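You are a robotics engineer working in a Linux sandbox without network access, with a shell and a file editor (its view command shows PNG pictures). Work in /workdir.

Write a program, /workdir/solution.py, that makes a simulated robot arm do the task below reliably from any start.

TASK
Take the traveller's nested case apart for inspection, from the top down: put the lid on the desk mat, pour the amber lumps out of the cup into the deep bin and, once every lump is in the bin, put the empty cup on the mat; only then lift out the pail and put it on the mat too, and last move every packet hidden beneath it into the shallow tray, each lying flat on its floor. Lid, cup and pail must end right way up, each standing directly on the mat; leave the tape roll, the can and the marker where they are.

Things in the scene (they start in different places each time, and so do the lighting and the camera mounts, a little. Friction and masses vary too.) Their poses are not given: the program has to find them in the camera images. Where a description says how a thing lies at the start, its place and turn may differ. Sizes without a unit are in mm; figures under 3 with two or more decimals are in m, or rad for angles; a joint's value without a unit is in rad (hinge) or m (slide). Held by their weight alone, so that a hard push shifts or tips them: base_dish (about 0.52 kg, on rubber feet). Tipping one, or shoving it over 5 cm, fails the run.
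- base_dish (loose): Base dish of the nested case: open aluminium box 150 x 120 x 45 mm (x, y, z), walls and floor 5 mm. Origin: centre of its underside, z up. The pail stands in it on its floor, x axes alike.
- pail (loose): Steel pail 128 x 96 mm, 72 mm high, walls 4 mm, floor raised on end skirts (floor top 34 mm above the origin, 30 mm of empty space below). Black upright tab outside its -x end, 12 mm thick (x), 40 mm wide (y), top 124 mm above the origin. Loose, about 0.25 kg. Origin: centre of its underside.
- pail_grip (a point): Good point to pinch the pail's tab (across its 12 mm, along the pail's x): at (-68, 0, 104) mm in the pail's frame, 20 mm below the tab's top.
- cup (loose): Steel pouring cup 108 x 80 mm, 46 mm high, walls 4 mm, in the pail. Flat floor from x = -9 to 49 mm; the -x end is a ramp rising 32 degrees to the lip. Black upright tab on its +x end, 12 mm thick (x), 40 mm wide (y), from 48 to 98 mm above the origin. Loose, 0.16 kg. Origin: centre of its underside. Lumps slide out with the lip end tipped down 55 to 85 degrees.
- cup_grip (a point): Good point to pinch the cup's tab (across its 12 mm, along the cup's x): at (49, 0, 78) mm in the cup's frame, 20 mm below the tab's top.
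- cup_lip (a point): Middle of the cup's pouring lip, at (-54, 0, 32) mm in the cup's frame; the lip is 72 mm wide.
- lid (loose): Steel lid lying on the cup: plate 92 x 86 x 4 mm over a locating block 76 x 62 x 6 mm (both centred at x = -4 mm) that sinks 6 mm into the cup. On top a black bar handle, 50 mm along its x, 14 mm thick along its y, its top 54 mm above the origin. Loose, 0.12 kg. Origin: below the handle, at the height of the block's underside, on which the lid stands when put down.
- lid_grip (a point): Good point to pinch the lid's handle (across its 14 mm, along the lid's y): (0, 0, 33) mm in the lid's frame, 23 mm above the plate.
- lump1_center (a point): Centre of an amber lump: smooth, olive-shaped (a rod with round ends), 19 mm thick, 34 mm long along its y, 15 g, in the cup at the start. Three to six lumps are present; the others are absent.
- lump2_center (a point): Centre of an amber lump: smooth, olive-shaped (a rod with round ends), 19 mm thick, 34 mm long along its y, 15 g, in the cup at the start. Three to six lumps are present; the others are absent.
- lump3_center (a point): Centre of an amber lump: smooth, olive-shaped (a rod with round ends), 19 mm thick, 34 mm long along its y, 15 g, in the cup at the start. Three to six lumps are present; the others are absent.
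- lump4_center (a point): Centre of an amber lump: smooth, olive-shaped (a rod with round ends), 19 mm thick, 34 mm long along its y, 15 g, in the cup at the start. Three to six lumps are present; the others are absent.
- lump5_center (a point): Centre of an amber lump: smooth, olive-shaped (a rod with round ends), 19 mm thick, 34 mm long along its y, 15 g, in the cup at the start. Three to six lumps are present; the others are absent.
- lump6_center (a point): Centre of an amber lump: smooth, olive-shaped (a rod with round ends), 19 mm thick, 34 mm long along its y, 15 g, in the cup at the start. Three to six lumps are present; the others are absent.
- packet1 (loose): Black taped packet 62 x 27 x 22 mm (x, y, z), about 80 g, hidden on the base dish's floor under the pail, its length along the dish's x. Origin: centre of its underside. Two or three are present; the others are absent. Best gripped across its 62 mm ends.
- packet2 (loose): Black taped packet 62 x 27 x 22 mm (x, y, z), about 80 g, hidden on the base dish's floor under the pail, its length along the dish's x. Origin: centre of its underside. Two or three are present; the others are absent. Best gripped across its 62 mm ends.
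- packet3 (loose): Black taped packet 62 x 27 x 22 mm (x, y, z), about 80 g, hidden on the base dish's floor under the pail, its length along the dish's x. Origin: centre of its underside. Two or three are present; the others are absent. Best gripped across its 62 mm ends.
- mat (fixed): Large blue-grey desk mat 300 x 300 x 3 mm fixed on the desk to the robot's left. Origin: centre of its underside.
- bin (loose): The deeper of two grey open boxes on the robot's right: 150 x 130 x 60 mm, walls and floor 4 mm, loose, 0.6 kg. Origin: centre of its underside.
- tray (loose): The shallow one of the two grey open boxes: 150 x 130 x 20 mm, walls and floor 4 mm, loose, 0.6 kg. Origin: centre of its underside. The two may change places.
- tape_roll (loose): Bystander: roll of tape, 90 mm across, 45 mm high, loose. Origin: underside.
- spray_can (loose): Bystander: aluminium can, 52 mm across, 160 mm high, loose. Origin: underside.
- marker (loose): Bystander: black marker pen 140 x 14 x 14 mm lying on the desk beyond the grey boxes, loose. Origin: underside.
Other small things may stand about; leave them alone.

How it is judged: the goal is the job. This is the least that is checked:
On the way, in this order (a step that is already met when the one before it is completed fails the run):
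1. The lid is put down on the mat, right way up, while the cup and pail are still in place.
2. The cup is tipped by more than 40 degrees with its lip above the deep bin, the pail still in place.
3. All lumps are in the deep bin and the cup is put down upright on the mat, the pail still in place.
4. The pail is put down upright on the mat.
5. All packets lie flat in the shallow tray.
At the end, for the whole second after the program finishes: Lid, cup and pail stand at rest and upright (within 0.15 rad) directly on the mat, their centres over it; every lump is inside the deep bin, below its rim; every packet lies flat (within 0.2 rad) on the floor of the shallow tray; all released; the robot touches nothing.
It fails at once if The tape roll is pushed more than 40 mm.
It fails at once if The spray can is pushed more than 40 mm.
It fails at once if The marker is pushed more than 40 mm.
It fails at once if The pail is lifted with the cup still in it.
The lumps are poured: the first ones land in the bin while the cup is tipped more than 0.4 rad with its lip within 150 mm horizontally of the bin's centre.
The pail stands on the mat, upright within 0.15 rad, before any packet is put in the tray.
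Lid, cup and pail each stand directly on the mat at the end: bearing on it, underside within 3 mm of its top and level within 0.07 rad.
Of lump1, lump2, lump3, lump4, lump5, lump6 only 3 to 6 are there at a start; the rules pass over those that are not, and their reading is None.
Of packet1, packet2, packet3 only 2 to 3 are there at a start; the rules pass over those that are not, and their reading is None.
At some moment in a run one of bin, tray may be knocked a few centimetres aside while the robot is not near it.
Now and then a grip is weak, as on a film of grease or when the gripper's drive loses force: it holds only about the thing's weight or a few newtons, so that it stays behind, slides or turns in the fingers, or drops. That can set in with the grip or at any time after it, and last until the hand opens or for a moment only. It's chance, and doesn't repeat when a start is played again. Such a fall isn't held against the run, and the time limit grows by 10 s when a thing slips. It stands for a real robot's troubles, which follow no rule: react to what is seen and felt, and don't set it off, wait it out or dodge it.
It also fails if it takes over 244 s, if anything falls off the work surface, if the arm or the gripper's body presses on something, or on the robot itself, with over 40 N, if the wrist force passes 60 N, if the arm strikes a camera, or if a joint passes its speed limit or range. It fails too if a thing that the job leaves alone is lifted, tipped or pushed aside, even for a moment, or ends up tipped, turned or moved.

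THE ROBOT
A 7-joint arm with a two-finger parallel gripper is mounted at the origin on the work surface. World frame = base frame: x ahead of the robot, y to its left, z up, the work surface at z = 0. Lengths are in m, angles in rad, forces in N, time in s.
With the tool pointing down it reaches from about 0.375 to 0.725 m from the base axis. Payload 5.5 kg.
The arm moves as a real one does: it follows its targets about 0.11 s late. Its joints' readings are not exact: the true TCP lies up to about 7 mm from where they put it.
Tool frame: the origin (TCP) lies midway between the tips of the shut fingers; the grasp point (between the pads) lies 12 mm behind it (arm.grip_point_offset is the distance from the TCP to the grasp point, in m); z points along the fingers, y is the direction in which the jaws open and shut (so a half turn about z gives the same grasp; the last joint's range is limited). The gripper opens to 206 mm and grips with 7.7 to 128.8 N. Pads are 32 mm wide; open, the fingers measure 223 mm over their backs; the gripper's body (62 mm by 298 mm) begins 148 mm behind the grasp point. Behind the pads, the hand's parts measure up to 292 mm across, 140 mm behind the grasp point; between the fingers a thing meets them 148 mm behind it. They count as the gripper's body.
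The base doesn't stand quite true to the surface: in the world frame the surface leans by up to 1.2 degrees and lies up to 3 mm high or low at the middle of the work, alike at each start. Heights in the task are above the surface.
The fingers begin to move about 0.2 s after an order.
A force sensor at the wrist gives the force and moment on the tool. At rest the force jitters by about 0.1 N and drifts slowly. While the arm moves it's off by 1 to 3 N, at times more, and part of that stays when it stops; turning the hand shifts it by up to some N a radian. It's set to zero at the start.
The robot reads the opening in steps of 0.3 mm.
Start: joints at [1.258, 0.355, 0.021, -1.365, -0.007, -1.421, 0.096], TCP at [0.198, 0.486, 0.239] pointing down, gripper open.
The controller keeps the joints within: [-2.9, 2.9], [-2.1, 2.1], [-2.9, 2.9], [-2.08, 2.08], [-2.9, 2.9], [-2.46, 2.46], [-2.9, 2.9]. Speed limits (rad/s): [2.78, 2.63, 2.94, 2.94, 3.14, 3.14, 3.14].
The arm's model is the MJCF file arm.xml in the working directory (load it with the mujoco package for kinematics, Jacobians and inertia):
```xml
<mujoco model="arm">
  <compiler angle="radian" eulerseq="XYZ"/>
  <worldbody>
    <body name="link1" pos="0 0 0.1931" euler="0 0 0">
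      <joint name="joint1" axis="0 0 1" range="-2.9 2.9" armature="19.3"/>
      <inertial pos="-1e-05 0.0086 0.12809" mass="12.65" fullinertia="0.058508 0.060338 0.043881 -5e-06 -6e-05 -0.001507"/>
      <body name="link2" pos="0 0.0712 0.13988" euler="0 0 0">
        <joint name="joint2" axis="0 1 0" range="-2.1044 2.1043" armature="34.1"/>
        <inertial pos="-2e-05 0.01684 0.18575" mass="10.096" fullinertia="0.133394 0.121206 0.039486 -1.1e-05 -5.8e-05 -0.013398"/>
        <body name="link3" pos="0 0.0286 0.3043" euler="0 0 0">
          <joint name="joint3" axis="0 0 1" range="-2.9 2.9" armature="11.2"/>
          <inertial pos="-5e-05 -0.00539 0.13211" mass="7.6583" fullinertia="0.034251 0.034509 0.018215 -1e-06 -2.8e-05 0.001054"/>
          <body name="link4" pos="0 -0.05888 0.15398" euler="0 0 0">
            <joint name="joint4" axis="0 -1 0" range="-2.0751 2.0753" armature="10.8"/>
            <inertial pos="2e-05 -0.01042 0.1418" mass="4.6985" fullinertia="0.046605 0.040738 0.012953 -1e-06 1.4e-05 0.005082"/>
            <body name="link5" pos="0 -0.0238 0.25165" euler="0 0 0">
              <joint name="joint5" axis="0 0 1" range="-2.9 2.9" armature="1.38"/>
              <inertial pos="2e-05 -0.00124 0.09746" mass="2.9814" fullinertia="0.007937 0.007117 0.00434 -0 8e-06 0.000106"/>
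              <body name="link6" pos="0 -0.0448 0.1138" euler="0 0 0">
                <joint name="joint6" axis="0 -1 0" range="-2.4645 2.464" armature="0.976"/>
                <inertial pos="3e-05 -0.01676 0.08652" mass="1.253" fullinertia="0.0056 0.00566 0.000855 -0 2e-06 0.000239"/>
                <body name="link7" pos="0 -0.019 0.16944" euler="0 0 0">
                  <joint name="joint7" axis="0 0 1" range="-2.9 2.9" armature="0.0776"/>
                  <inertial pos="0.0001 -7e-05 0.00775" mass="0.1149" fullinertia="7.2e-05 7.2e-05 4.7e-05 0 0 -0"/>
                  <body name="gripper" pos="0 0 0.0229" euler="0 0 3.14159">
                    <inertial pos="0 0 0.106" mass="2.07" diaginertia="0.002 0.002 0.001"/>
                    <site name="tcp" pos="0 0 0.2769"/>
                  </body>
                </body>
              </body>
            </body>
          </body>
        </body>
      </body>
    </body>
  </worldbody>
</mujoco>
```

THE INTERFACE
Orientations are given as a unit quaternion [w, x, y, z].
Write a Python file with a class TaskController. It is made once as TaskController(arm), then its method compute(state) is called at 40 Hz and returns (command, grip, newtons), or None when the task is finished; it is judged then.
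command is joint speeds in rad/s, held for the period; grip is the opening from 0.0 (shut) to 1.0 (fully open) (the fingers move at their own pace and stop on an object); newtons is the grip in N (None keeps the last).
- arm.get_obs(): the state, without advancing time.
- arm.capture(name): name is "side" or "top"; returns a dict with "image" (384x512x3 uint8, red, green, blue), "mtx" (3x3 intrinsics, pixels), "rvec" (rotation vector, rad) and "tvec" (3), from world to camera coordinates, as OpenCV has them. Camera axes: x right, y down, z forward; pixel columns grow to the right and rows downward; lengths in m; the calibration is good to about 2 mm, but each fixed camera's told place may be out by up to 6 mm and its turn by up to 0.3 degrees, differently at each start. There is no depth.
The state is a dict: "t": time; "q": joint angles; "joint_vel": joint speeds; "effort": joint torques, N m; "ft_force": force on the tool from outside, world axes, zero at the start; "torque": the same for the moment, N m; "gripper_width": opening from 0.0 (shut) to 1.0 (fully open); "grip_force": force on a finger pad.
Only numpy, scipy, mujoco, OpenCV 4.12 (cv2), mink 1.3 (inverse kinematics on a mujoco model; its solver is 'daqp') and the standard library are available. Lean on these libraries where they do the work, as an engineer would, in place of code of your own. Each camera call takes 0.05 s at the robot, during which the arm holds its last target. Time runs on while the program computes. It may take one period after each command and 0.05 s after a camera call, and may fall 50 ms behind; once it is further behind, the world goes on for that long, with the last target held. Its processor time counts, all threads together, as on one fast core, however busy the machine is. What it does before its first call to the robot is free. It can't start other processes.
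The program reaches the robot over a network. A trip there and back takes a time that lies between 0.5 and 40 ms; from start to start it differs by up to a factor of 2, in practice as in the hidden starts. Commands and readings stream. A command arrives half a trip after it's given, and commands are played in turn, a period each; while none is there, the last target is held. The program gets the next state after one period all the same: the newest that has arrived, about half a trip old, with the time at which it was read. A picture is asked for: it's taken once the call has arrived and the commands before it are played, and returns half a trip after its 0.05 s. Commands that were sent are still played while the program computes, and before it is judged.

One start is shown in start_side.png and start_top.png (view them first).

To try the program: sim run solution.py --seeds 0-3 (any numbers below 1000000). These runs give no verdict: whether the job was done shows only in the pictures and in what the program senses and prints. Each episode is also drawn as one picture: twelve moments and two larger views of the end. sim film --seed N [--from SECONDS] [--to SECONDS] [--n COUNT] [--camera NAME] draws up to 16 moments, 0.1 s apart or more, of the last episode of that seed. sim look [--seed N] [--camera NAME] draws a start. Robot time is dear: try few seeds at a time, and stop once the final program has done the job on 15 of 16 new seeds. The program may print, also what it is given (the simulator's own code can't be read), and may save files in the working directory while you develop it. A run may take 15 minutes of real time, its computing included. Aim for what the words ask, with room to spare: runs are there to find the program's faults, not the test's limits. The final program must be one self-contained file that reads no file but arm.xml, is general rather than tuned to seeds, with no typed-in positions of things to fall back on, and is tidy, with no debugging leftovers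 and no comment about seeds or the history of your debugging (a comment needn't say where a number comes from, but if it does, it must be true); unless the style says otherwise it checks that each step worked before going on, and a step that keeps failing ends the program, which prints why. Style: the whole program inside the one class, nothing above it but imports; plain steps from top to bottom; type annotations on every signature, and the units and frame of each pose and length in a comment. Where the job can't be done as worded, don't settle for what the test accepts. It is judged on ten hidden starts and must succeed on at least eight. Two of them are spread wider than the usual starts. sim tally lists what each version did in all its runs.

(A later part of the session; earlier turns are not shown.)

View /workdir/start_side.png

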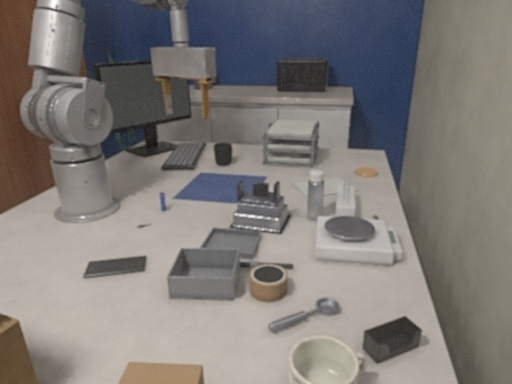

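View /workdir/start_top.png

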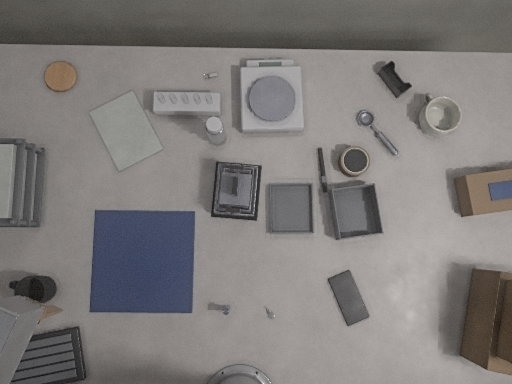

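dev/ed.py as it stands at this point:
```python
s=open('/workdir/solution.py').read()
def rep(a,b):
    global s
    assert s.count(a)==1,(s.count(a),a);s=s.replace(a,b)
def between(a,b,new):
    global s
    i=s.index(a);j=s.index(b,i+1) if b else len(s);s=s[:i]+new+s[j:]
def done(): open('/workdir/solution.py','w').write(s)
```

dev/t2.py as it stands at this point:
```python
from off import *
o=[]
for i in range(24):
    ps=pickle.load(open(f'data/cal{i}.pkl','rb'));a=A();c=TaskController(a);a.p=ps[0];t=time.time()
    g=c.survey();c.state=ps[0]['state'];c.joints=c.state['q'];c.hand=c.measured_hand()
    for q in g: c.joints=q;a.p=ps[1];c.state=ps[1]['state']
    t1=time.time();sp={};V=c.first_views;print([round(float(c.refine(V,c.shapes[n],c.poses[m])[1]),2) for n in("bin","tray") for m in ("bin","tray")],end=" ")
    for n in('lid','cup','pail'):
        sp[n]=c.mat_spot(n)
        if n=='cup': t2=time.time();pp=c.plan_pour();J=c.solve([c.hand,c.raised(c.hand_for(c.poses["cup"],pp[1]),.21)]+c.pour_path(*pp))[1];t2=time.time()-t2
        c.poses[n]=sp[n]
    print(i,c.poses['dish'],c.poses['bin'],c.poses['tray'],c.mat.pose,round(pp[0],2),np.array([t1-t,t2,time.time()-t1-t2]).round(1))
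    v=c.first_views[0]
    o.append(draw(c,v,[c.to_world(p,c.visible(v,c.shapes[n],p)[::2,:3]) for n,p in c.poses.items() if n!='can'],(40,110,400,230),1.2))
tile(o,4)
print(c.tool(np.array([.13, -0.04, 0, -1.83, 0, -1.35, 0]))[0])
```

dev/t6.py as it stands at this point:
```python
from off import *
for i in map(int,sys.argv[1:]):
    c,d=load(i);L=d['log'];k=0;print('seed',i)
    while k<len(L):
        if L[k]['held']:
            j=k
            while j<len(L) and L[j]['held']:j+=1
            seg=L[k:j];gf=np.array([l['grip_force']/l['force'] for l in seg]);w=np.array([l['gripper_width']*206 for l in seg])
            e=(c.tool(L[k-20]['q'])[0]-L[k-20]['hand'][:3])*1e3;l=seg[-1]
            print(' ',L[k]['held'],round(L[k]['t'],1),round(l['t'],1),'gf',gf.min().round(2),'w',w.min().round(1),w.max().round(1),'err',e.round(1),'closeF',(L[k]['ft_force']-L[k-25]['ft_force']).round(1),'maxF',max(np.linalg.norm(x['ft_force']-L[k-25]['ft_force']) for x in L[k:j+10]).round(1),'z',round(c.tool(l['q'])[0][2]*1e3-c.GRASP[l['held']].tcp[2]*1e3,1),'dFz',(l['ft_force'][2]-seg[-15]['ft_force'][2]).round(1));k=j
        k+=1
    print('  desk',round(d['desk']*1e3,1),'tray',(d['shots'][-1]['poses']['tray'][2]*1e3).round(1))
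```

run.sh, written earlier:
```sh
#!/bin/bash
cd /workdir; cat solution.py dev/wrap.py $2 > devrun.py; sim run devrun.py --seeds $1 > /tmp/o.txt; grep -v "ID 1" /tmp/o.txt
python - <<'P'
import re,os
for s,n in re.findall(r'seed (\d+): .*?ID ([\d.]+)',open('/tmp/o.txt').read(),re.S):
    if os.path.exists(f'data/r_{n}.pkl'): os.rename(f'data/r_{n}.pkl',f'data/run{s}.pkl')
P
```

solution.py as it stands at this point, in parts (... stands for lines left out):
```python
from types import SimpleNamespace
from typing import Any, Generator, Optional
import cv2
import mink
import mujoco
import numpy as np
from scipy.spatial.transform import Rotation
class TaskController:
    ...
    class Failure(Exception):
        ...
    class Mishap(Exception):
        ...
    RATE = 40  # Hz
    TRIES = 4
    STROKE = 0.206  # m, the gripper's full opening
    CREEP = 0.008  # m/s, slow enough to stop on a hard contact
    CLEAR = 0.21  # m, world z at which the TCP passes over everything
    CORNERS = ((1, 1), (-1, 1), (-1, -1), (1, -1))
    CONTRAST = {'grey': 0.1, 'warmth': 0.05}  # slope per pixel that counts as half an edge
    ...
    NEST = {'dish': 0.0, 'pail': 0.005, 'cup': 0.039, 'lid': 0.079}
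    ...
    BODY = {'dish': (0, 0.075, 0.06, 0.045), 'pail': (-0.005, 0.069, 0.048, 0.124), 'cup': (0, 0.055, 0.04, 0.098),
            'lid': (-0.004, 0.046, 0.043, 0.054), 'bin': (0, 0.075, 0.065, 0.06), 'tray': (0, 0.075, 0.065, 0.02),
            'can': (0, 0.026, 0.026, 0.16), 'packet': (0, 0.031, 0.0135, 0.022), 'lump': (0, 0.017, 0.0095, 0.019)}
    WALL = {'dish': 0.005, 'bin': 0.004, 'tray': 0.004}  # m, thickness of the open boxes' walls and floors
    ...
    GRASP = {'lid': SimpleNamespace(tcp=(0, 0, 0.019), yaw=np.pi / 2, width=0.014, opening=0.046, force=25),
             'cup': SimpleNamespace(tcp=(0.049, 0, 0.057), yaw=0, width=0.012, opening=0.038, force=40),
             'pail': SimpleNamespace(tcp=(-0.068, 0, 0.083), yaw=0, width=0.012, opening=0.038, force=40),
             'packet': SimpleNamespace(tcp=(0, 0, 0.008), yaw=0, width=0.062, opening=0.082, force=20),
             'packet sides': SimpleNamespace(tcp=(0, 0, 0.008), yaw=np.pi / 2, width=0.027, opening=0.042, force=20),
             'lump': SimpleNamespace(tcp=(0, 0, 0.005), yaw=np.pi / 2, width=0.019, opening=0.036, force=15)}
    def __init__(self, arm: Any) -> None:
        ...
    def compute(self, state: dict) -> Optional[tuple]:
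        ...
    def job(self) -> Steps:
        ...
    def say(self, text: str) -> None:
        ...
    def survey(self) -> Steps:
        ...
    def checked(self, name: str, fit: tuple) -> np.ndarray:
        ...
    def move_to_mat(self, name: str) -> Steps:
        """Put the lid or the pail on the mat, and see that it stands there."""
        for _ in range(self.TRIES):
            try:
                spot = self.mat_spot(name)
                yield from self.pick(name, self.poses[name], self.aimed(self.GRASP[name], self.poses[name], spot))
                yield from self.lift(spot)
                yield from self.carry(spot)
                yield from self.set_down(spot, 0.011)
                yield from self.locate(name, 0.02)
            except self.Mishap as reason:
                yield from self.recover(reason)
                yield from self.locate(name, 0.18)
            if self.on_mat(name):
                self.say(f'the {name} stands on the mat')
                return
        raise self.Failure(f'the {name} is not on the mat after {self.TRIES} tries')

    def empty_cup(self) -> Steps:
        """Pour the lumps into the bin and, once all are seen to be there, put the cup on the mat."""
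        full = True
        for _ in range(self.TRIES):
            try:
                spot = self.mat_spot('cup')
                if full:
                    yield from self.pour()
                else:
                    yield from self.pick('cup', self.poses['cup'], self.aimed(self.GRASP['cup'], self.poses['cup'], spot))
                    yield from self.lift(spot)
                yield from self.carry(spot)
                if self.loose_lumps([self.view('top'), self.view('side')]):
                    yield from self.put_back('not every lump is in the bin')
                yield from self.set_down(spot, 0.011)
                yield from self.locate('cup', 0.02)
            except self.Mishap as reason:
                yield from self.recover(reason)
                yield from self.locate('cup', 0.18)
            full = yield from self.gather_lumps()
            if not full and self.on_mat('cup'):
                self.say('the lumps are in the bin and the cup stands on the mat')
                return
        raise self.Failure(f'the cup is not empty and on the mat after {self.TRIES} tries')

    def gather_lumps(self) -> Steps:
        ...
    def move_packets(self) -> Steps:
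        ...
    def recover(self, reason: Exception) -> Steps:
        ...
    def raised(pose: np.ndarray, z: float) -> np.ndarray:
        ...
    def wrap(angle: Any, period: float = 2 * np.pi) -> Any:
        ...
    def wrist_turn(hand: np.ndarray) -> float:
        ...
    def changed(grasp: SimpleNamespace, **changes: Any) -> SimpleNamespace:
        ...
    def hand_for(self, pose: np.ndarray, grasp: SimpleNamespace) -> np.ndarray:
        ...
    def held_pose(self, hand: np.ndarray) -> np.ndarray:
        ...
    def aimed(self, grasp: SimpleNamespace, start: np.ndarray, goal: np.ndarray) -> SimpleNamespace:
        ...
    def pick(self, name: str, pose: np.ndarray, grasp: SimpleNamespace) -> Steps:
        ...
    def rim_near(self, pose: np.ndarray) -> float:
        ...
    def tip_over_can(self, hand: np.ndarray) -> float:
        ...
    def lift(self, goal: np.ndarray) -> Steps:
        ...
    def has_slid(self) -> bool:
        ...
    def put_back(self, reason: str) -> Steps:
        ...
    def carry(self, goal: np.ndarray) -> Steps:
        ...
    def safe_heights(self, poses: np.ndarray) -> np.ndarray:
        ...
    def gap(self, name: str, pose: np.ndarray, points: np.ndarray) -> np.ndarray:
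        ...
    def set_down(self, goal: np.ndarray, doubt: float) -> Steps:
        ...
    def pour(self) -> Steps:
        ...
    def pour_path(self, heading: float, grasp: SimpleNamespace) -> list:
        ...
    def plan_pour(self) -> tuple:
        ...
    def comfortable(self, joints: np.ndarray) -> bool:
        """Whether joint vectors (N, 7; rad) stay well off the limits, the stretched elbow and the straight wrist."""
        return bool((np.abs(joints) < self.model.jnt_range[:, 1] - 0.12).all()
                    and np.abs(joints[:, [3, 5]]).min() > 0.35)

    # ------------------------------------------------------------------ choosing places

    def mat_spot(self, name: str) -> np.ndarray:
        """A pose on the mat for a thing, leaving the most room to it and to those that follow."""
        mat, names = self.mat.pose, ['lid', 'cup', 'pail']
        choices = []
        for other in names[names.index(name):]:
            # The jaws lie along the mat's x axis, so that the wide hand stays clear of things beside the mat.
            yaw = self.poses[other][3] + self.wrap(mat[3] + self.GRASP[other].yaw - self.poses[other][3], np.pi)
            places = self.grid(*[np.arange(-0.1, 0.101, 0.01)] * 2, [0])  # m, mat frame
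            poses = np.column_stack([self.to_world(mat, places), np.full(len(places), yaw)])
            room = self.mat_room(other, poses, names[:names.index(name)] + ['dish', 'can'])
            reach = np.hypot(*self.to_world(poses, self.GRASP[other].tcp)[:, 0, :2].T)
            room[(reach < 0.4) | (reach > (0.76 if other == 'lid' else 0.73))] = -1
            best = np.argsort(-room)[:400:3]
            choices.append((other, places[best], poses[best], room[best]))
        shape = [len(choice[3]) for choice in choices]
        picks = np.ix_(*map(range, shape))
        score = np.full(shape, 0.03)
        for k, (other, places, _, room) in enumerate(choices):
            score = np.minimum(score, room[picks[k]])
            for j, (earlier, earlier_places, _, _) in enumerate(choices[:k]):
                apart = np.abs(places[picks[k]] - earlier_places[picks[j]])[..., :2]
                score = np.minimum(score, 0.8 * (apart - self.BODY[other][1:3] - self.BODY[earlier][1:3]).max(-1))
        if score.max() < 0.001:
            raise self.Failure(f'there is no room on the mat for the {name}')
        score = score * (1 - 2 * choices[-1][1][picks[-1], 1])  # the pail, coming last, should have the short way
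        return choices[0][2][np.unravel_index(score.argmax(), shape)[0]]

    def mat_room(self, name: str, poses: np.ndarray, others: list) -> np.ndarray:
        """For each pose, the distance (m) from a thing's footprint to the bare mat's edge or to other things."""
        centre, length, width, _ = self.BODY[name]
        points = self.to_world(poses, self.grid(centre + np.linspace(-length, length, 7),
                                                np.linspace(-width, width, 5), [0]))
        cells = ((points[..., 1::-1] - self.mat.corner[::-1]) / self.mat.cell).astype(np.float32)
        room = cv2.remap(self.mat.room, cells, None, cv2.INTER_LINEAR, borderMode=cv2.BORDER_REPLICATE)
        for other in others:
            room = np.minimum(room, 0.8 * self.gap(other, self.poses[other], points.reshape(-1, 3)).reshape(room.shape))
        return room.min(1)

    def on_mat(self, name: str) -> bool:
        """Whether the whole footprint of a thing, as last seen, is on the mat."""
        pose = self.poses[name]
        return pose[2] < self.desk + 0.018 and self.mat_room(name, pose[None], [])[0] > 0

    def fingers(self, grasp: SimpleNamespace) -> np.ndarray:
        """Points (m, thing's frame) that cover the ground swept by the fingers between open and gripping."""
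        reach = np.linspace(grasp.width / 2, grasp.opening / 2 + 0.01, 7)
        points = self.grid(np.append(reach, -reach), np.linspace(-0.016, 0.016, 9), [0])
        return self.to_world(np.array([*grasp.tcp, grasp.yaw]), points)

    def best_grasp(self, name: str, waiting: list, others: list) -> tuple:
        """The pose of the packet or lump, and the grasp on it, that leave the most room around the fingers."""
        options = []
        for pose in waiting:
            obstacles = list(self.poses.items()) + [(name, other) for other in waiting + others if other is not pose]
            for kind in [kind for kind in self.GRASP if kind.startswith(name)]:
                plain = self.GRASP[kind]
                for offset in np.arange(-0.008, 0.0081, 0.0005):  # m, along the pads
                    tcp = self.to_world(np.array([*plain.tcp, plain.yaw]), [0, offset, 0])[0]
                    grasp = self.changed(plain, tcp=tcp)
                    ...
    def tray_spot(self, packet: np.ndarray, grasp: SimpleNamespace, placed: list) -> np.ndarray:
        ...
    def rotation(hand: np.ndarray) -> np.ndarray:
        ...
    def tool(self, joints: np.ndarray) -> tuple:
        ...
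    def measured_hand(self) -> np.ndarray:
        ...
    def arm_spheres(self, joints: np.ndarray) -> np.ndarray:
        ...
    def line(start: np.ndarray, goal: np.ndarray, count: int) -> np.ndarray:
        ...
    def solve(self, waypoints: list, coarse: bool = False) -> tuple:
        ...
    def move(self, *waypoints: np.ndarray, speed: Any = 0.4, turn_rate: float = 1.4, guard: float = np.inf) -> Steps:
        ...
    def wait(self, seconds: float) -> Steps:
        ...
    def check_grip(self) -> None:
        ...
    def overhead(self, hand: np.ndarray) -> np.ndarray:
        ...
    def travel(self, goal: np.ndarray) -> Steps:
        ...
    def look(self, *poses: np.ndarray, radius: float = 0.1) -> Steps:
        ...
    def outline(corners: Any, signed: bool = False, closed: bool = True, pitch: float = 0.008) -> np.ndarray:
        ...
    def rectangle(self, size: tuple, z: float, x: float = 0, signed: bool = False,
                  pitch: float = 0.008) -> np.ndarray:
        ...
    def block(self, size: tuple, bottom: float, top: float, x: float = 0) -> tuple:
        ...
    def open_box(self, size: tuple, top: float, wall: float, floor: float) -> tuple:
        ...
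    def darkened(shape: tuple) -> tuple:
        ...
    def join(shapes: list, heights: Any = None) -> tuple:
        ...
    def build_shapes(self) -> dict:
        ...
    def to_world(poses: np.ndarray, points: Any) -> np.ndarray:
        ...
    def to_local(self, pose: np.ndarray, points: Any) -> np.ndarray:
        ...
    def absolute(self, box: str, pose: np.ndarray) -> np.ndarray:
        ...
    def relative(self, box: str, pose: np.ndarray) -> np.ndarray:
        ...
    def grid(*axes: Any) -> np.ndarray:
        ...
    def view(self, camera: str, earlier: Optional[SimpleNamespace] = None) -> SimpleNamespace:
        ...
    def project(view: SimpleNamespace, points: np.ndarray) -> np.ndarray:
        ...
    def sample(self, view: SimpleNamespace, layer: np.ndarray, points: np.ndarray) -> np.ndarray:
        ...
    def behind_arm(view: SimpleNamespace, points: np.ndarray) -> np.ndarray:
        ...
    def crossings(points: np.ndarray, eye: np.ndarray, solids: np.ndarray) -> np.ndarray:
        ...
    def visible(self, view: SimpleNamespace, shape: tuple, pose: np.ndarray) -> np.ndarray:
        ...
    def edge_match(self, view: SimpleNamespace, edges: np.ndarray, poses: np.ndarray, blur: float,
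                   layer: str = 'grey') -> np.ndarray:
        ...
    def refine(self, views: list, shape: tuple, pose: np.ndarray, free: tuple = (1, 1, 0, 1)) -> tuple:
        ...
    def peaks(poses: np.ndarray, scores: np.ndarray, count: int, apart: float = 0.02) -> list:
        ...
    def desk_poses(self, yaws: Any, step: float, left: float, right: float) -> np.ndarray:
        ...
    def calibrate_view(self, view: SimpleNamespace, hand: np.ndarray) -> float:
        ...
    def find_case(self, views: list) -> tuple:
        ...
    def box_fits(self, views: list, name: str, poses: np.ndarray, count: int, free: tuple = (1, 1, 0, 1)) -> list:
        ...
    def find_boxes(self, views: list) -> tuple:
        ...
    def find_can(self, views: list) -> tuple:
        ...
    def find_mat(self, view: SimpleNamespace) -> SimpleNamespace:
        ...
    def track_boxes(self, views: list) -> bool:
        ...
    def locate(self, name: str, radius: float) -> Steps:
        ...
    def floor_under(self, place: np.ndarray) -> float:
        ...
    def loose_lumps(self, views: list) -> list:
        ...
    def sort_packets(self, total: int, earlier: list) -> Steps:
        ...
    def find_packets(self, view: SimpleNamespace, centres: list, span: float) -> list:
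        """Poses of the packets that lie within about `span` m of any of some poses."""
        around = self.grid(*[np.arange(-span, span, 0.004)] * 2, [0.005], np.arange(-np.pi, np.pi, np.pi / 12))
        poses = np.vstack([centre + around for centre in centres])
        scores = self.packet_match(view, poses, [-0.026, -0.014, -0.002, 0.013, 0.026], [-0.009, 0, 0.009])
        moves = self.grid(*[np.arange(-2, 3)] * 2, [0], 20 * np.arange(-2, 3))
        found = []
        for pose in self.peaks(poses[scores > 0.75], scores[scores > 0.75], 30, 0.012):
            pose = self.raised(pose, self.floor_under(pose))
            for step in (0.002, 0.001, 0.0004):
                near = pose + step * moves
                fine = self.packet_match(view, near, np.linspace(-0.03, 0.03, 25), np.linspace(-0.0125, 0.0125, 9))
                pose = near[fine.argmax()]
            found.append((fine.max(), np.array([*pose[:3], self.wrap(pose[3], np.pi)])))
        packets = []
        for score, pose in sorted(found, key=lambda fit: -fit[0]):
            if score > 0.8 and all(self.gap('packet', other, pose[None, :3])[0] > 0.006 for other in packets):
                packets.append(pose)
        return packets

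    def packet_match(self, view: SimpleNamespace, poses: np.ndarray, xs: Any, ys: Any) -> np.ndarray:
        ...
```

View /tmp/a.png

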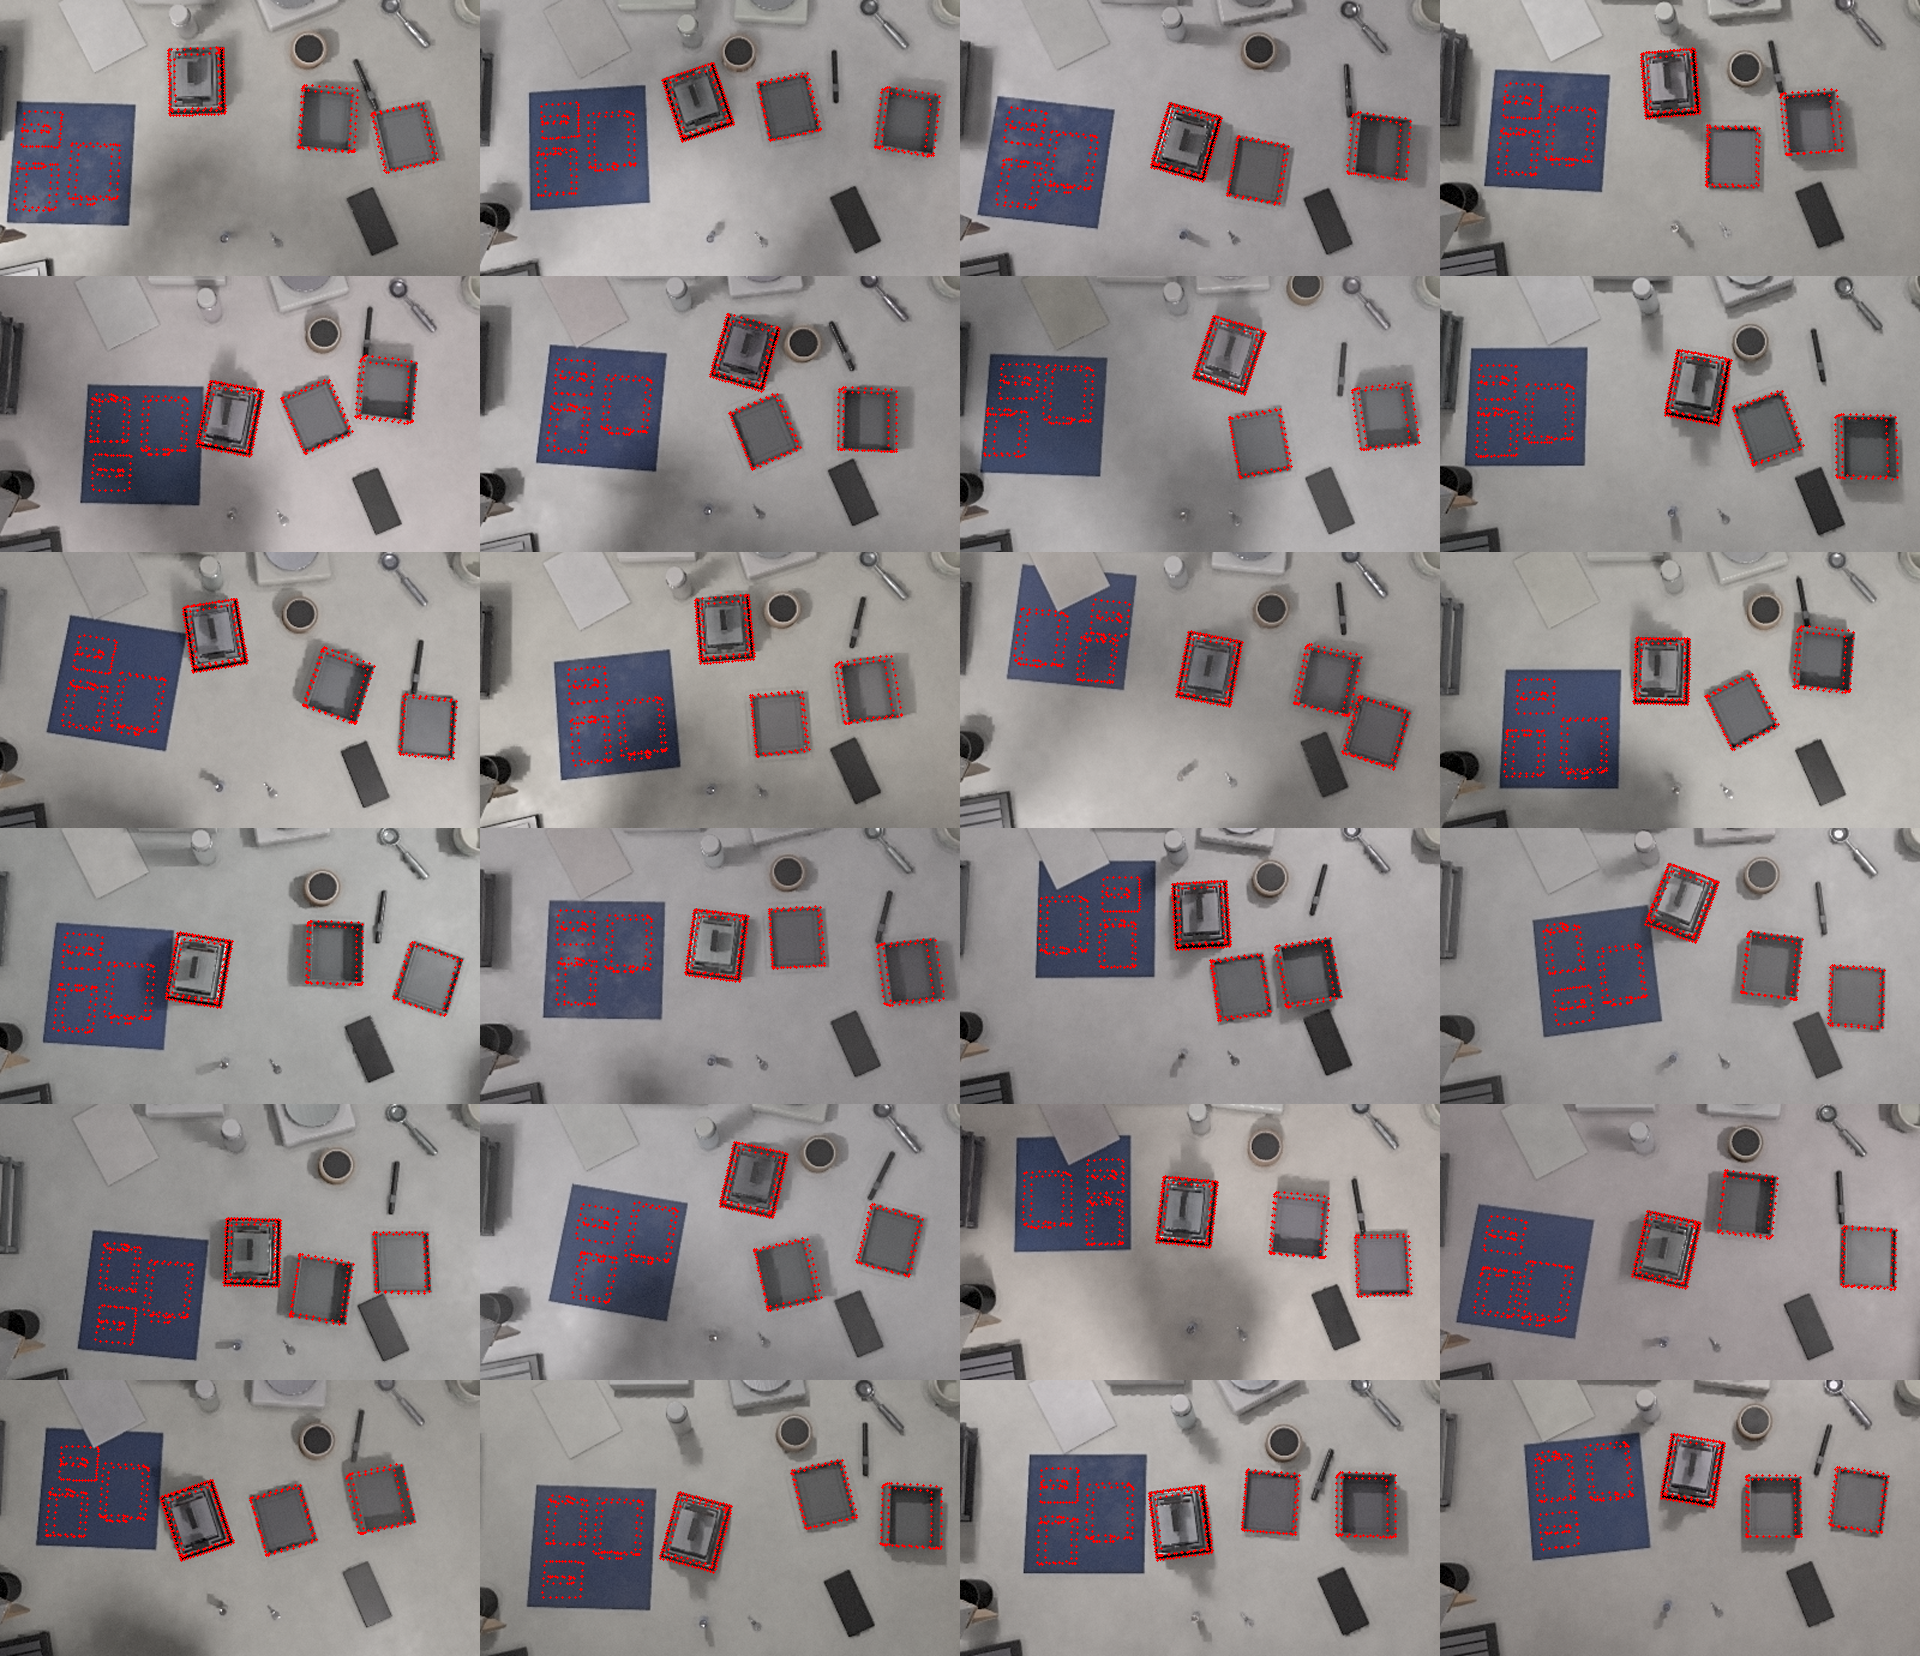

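```bash
cd /workdir/dev; python - <<'E'
from ed import *
between("    def mat_spot(","    def fingers(",'''    def mat_spot(self, name: str) -> np.ndarray:
        """A pose on the mat for a thing, leaving the most room to it and to those that follow."""
        order = ['lid', 'cup', 'pail']
        plans = [self.mat_choices(other, order[:order.index(name)]) for other in order[order.index(name):]]
        picks = np.ix_(*[range(len(plan.room)) for plan in plans])
        room, cost = np.float32(0.03), np.float32(1)
        for k, plan in enumerate(plans):
            room, cost = np.minimum(room, plan.room[picks[k]]), cost + plan.cost[picks[k]]
            for j, other in enumerate(plans[:k]):
                apart = np.abs(plan.centre[picks[k]] - other.centre[picks[j]])
                room = np.minimum(room, (apart - plan.half[picks[k]] - other.half[picks[j]]).max(-1))
        score = room / cost
        if score.max(initial=0) <= 0:
            raise self.Failure(f'there is no room on the mat for the {name}')
        return plans[0].poses[np.unravel_index(score.argmax(), score.shape)[0]]

    def mat_choices(self, name: str, standing: list) -> SimpleNamespace:
        """Reachable poses for a thing on the mat, with their room (m), footprints (m, mat frame) and a cost."""
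        mat, (centre, length, width, _) = self.mat.pose, self.BODY[name]
        grasp = self.grasp if name == self.held else self.GRASP[name]
        now = (self.held_pose(self.hand) if name == self.held else self.poses[name])[3] - mat[3]
        yaws = np.pi / 2 * (round(now / (np.pi / 2)) + np.arange(-1, 2))
        places = self.grid(*[np.arange(-0.105, 0.106, 0.014)] * 2, [0], yaws)  # mat frame
        poses = np.column_stack([self.to_world(mat, places[:, :3]), mat[3] + places[:, 3]])
        hands = np.array([self.hand_for(pose, grasp) for pose in poses])
        reach = np.hypot(hands[:, 0], hands[:, 1])
        room = self.mat_room(name, poses, standing + ['dish', 'can'])
        usable = (room > 0) & (reach > 0.4) & (reach < 0.775 - 0.3 * self.BODY[name][3])
        if name == self.held:
            usable &= np.abs(self.wrist_turn(hands.T)) < 2.7
        # Best are jaws along the mat's x axis, clear of the things beside it, and a short way for the heavy pail.
        cost = 0.4 * np.abs(np.sin(places[:, 3] + grasp.yaw)) + 2 * (places[:, 1] + 0.1) * (name == 'pail')
        half = np.where(np.abs(np.cos(places[:, 3:])) > 0.5, [length, width], [width, length])
        values = {'poses': poses, 'room': room, 'cost': cost, 'half': half,
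                  'centre': self.to_world(places, [centre, 0, 0])[:, 0, :2]}
        return SimpleNamespace(**{key: value[usable].astype(np.float32) for key, value in values.items()})

    def mat_room(self, name: str, poses: np.ndarray, others: list) -> np.ndarray:
        """For each pose, the room (m) around a thing's footprint; it ends 6 mm beyond the edge of the bare mat."""
        centre, length, width, _ = self.BODY[name]
        points = self.to_world(poses, self.grid(centre + np.linspace(-length, length, 7),
                                                np.linspace(-width, width, 5), [0]))
        cells = ((points[..., 1::-1] - self.mat.corner[::-1]) / self.mat.cell).astype(np.float32)
        room = cv2.remap(self.mat.room, cells, None, cv2.INTER_LINEAR, borderMode=cv2.BORDER_REPLICATE) + 0.006
        for other in others:
            room = np.minimum(room, self.gap(other, self.poses[other], points.reshape(-1, 3)).reshape(room.shape))
        return room.min(1)

    def on_mat(self, name: str) -> bool:
        """Whether a thing, as last seen, stands on the mat."""
        pose = self.poses[name]
        return pose[2] < self.desk + 0.018 and self.mat_room(name, pose[None], [])[0] > -0.005

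''')
rep("return plans[0].poses[np.unravel_index(score.argmax(), score.shape)[0]]","return plans[0].poses[np.unravel_index(score.argmax(), score.shape)[0]].astype(float)")
rep("""                spot = self.mat_spot('cup')
                if full:
                    yield from self.pour()
                else:
                    yield from self.pick('cup', self.poses['cup'], self.aimed(self.GRASP['cup'], self.poses['cup'], spot))
                    yield from self.lift(spot)
""","""                if full:
                    yield from self.pour()
                    spot = self.mat_spot('cup')
                else:
                    spot = yield from self.take_for_mat('cup')
""")
rep("""                spot = self.mat_spot(name)
                yield from self.pick(name, self.poses[name], self.aimed(self.GRASP[name], self.poses[name], spot))
                yield from self.lift(spot)
""","""                spot = yield from self.take_for_mat(name)
""")
rep("""    def empty_cup(""",'''    def take_for_mat(self, name: str) -> Steps:
        """Choose a pose on the mat for the lid, cup or pail, and pick the thing up; returns that pose."""
        spot = self.mat_spot(name)
        yield from self.pick(name, self.poses[name], self.aimed(self.GRASP[name], self.poses[name], spot))
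        yield from self.lift(spot)
        return spot

    def empty_cup(''')
rep("""            if score > 0.8 and all(self.gap('packet', other, pose[None, :3])[0] > 0.006 for other in packets):
""","""            taken = [('packet', other) for other in packets] + [(n, self.poses[n]) for n in ('lid', 'cup', 'pail')]
            if score > 0.8 and all(self.gap(name, other, pose[None, :3])[0] > 0.006 for name, other in taken):
""")
done()
E
OMP_NUM_THREADS=1 python t2.py | cut -c140- | tr '\n' ' '; time ./run.sh 100-107; python t6.py 100 101 102 103 104 105 106 107 | sed 's/err.*closeF/closeF/'
```

View /tmp/a.png

```text
1] 0.53 [ 2.9  0.1 11.8] .81 [2.7 0.1 5.9] 0.1  ] 0.24 [2.6 0.1 5.5] 4] 0.36 [2.6 0.1 4.5]   ] 0.57 [2.7 0.1 6.6] -0.083] 0.21 [3.3 0.1 7.2] -0.019] 0.7 [3.8 0.1 2.8] 34] 0.1 [2.8 0.1 3.1] 33] 0.44 [2.9 0.1 8.4] 0.31 [2.8 0.1 4.1]  -0.068] 0.34 [2.9 0.1 0.8]    ] 0.73 [2.8 0.1 7.4]  -0.058] 0.6 [2.9 0.1 5.4]  -0.018] 0.36 [2.7 0.1 4.5]  0.59 [2.8 0.1 1.6] 153] 0.66 [2.7 0.1 8.3] -0.108] 3.45 [2.6 0.1 2.6]  -0.142] 1.05 [2.7 0.1 6.6] 045] 0.42 [2.8 0.1 1. ]  -0.133] 0.54 [2.7 0.1 7.6] 041] 0.33 [2.8 0.1 1.4] -0.051] 0.73 [2.8 0.1 7.9] 0.37 [2.8 0.1 4.8] 28] 0.6 [2.8 0.1 5.4]  seed 100: ran (133.31 s, 7.51 s of it while the program computed)
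  peaks (forces smoothed over 0.04 s; joint_speed as a share of its limit): {'wrist_N': 13.76, 'joint_speed': 0.56}
  printed:
      25.5 s  the lid stands on the mat
      35.8 s  the tray has been knocked 32 mm aside
      57.3 s  the lumps are in the bin and the cup stands on the mat
      73.3 s  the pail stands on the mat
      74.3 s  0 of 3 packets lie in the tray
      93.4 s  1 of 3 packets lie in the tray
     112.6 s  2 of 3 packets lie in the tray
     131.5 s  3 of 3 packets lie in the tray
     131.5 s  done
seed 101: stopped at 2.99 s: the program stopped with an error, or used up its computing time (2.99 s, 0.08 s of it while the program computed)
  peaks (forces smoothed over 0.04 s; joint_speed as a share of its limit): {'wrist_N': 3.89, 'joint_speed': 0.33}
seed 102: ran (131.97 s, 7.5 s of it while the program computed)
  peaks (forces smoothed over 0.04 s; joint_speed as a share of its limit): {'wrist_N': 14.49, 'joint_speed': 0.51}
  printed:
      25.1 s  the lid stands on the mat
      36.2 s  the tray has been knocked 42 mm aside
      57.8 s  the lumps are in the bin and the cup stands on the mat
      73.3 s  the pail stands on the mat
      74.2 s  0 of 3 packets lie in the tray
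      93.3 s  1 of 3 packets lie in the tray
     111.8 s  2 of 3 packets lie in the tray
     130.2 s  3 of 3 packets lie in the tray
     130.2 s  done
seed 103: stopped at 3.04 s: the program stopped with an error, or used up its computing time (3.04 s, 0.08 s of it while the program computed)
  peaks (forces smoothed over 0.04 s; joint_speed as a share of its limit): {'wrist_N': 3.89, 'joint_speed': 0.33}
seed 104: ran (130.5 s, 9.18 s of it while the program computed)
  peaks (forces smoothed over 0.04 s; joint_speed as a share of its limit): {'wrist_N': 14.79, 'joint_speed': 0.51}
  printed:
      27.2 s  the lid stands on the mat
      37.6 s  the bin has been knocked 48 mm aside
      58.9 s  the lumps are in the bin and the cup stands on the mat
      74.3 s  the pail stands on the mat
      75.3 s  0 of 3 packets lie in the tray
      92.9 s  1 of 3 packets lie in the tray
     110.9 s  2 of 3 packets lie in the tray
     128.7 s  3 of 3 packets lie in the tray
     128.7 s  done
seed 105: ran (110.82 s, 7.26 s of it while the program computed)
  peaks (forces smoothed over 0.04 s; joint_speed as a share of its limit): {'wrist_N': 19.35, 'joint_speed': 0.54}
  printed:
      24.5 s  the lid stands on the mat
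      33.8 s  the bin has been knocked 47 mm aside
      53.4 s  the lumps are in the bin and the cup stands on the mat
      69.8 s  the pail stands on the mat
      70.8 s  0 of 2 packets lie in the tray
      89.4 s  1 of 2 packets lie in the tray
     109.0 s  2 of 2 packets lie in the tray
     109.0 s  done
seed 106: ran (134.75 s, 6.38 s of it while the program computed)
  peaks (forces smoothed over 0.04 s; joint_speed as a share of its limit): {'wrist_N': 12.14, 'joint_speed': 0.52}
  printed:
      25.6 s  the lid stands on the mat
      47.0 s  the bin has been knocked 50 mm aside
      57.0 s  the lumps are in the bin and the cup stands on the mat
      73.0 s  the pail stands on the mat
      74.0 s  0 of 3 packets lie in the tray
      94.3 s  1 of 3 packets lie in the tray
     113.7 s  2 of 3 packets lie in the tray
     133.0 s  3 of 3 packets lie in the tray
     133.0 s  done
seed 107: ran (114.92 s, 6.84 s of it while the program computed)
  peaks (forces smoothed over 0.04 s; joint_speed as a share of its limit): {'wrist_N': 17.39, 'joint_speed': 0.54}
  printed:
      26.5 s  the lid stands on the mat
      48.0 s  the bin has been knocked 28 mm aside
      57.6 s  the lumps are in the bin and the cup stands on the mat
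      74.1 s  the pail stands on the mat
      75.1 s  0 of 2 packets lie in the tray
      94.7 s  1 of 2 packets lie in the tray
     113.2 s  2 of 2 packets lie in the tray
     113.2 s  done
seed 100 drawn, picture: /workdir/pics/film_65_100.png
seed 101 drawn, picture: /workdir/pics/film_65_101.png
seed 102 drawn, picture: /workdir/pics/film_65_102.png
seed 103 drawn, picture: /workdir/pics/film_65_103.png
seed 104 drawn, picture: /workdir/pics/film_65_104.png
seed 105 drawn, picture: /workdir/pics/film_65_105.png
seed 106 drawn, picture: /workdir/pics/film_65_106.png
seed 107 drawn, picture: /workdir/pics/film_65_107.png
8 run
seed 100
  lid 12.9 20.9 gf 1.0 w 13.9 13.9 closeF [ 0.1 -0.   1.6] maxF 7.9 z 0.8 dFz 6.2
  cup 30.6 51.8 gf 0.52 w 12.0 12.0 closeF [ 0.2 -0.2 -0.1] maxF 9.1 z 4.4 dFz 4.6
  pail 62.4 69.7 gf 0.99 w 12.0 12.0 closeF [ 0.2 -0.9  4.7] maxF 5.5 z 3.4 dFz 4.2
  packet 83.5 90.0 gf 1.0 w 62.4 62.4 closeF [ 0.  -0.1 -0.4] maxF 14.8 z 10.1 dFz 4.5
  packet 103.0 109.1 gf 0.99 w 62.6 62.6 closeF [ 0.1 -0.4  1.1] maxF 11.8 z 12.2 dFz 7.2
  packet 122.2 128.0 gf 0.99 w 62.4 62.6 closeF [-0.2 -0.3  0.9] maxF 12.8 z 12.8 dFz 5.7
  desk 4.0 tray 6.5
seed 101
  lid 12.8 20.6 gf 1.0 w 13.9 13.9 closeF [-0.1  0.2  1.5] maxF 6.5 z 2.0 dFz 5.5
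  cup 30.9 52.4 gf 1.0 w 12.0 12.0 closeF [ 0.  -0.1 -1.1] maxF 15.0 z 4.1 dFz 10.2
  pail 63.0 69.9 gf 0.99 w 12.0 12.0 closeF [-1.   0.6  5.2] maxF 6.1 z 4.5 dFz 4.9
  packet 84.1 90.2 gf 0.99 w 62.1 62.4 closeF [-0.   0.2  0.3] maxF 12.5 z 9.4 dFz 10.1
  packet 102.8 108.6 gf 1.0 w 62.1 62.1 closeF [0.  0.2 0.7] maxF 12.7 z 10.2 dFz 6.7
  packet 121.2 126.8 gf 1.0 w 62.1 62.1 closeF [0.1 0.2 0.3] maxF 12.1 z 10.6 dFz 9.4
  desk 4.0 tray 2.0

real	5m27.916s
user	0m0.055s
sys	0m0.016s
Traceback (most recent call last):
  File "/workdir/dev/t6.py", line 3, in <module>
    c,d=load(i);L=d['log'];k=0;print('seed',i)
        ~~~~^^^
  File "/workdir/dev/off.py", line 18, in load
    d=pickle.load(open(f'data/run{i}.pkl','rb'));c=TaskController(A());c.camera_shift=d['shift'];c.desk=d['desk'];c.mat=d['mat'];c.state=d['shots'][0]['state']
                  ~~~~^^^^^^^^^^^^^^^^^^^^^^^^^
FileNotFoundError: [Errno 2] No such file or directory: 'data/run102.pkl'
```

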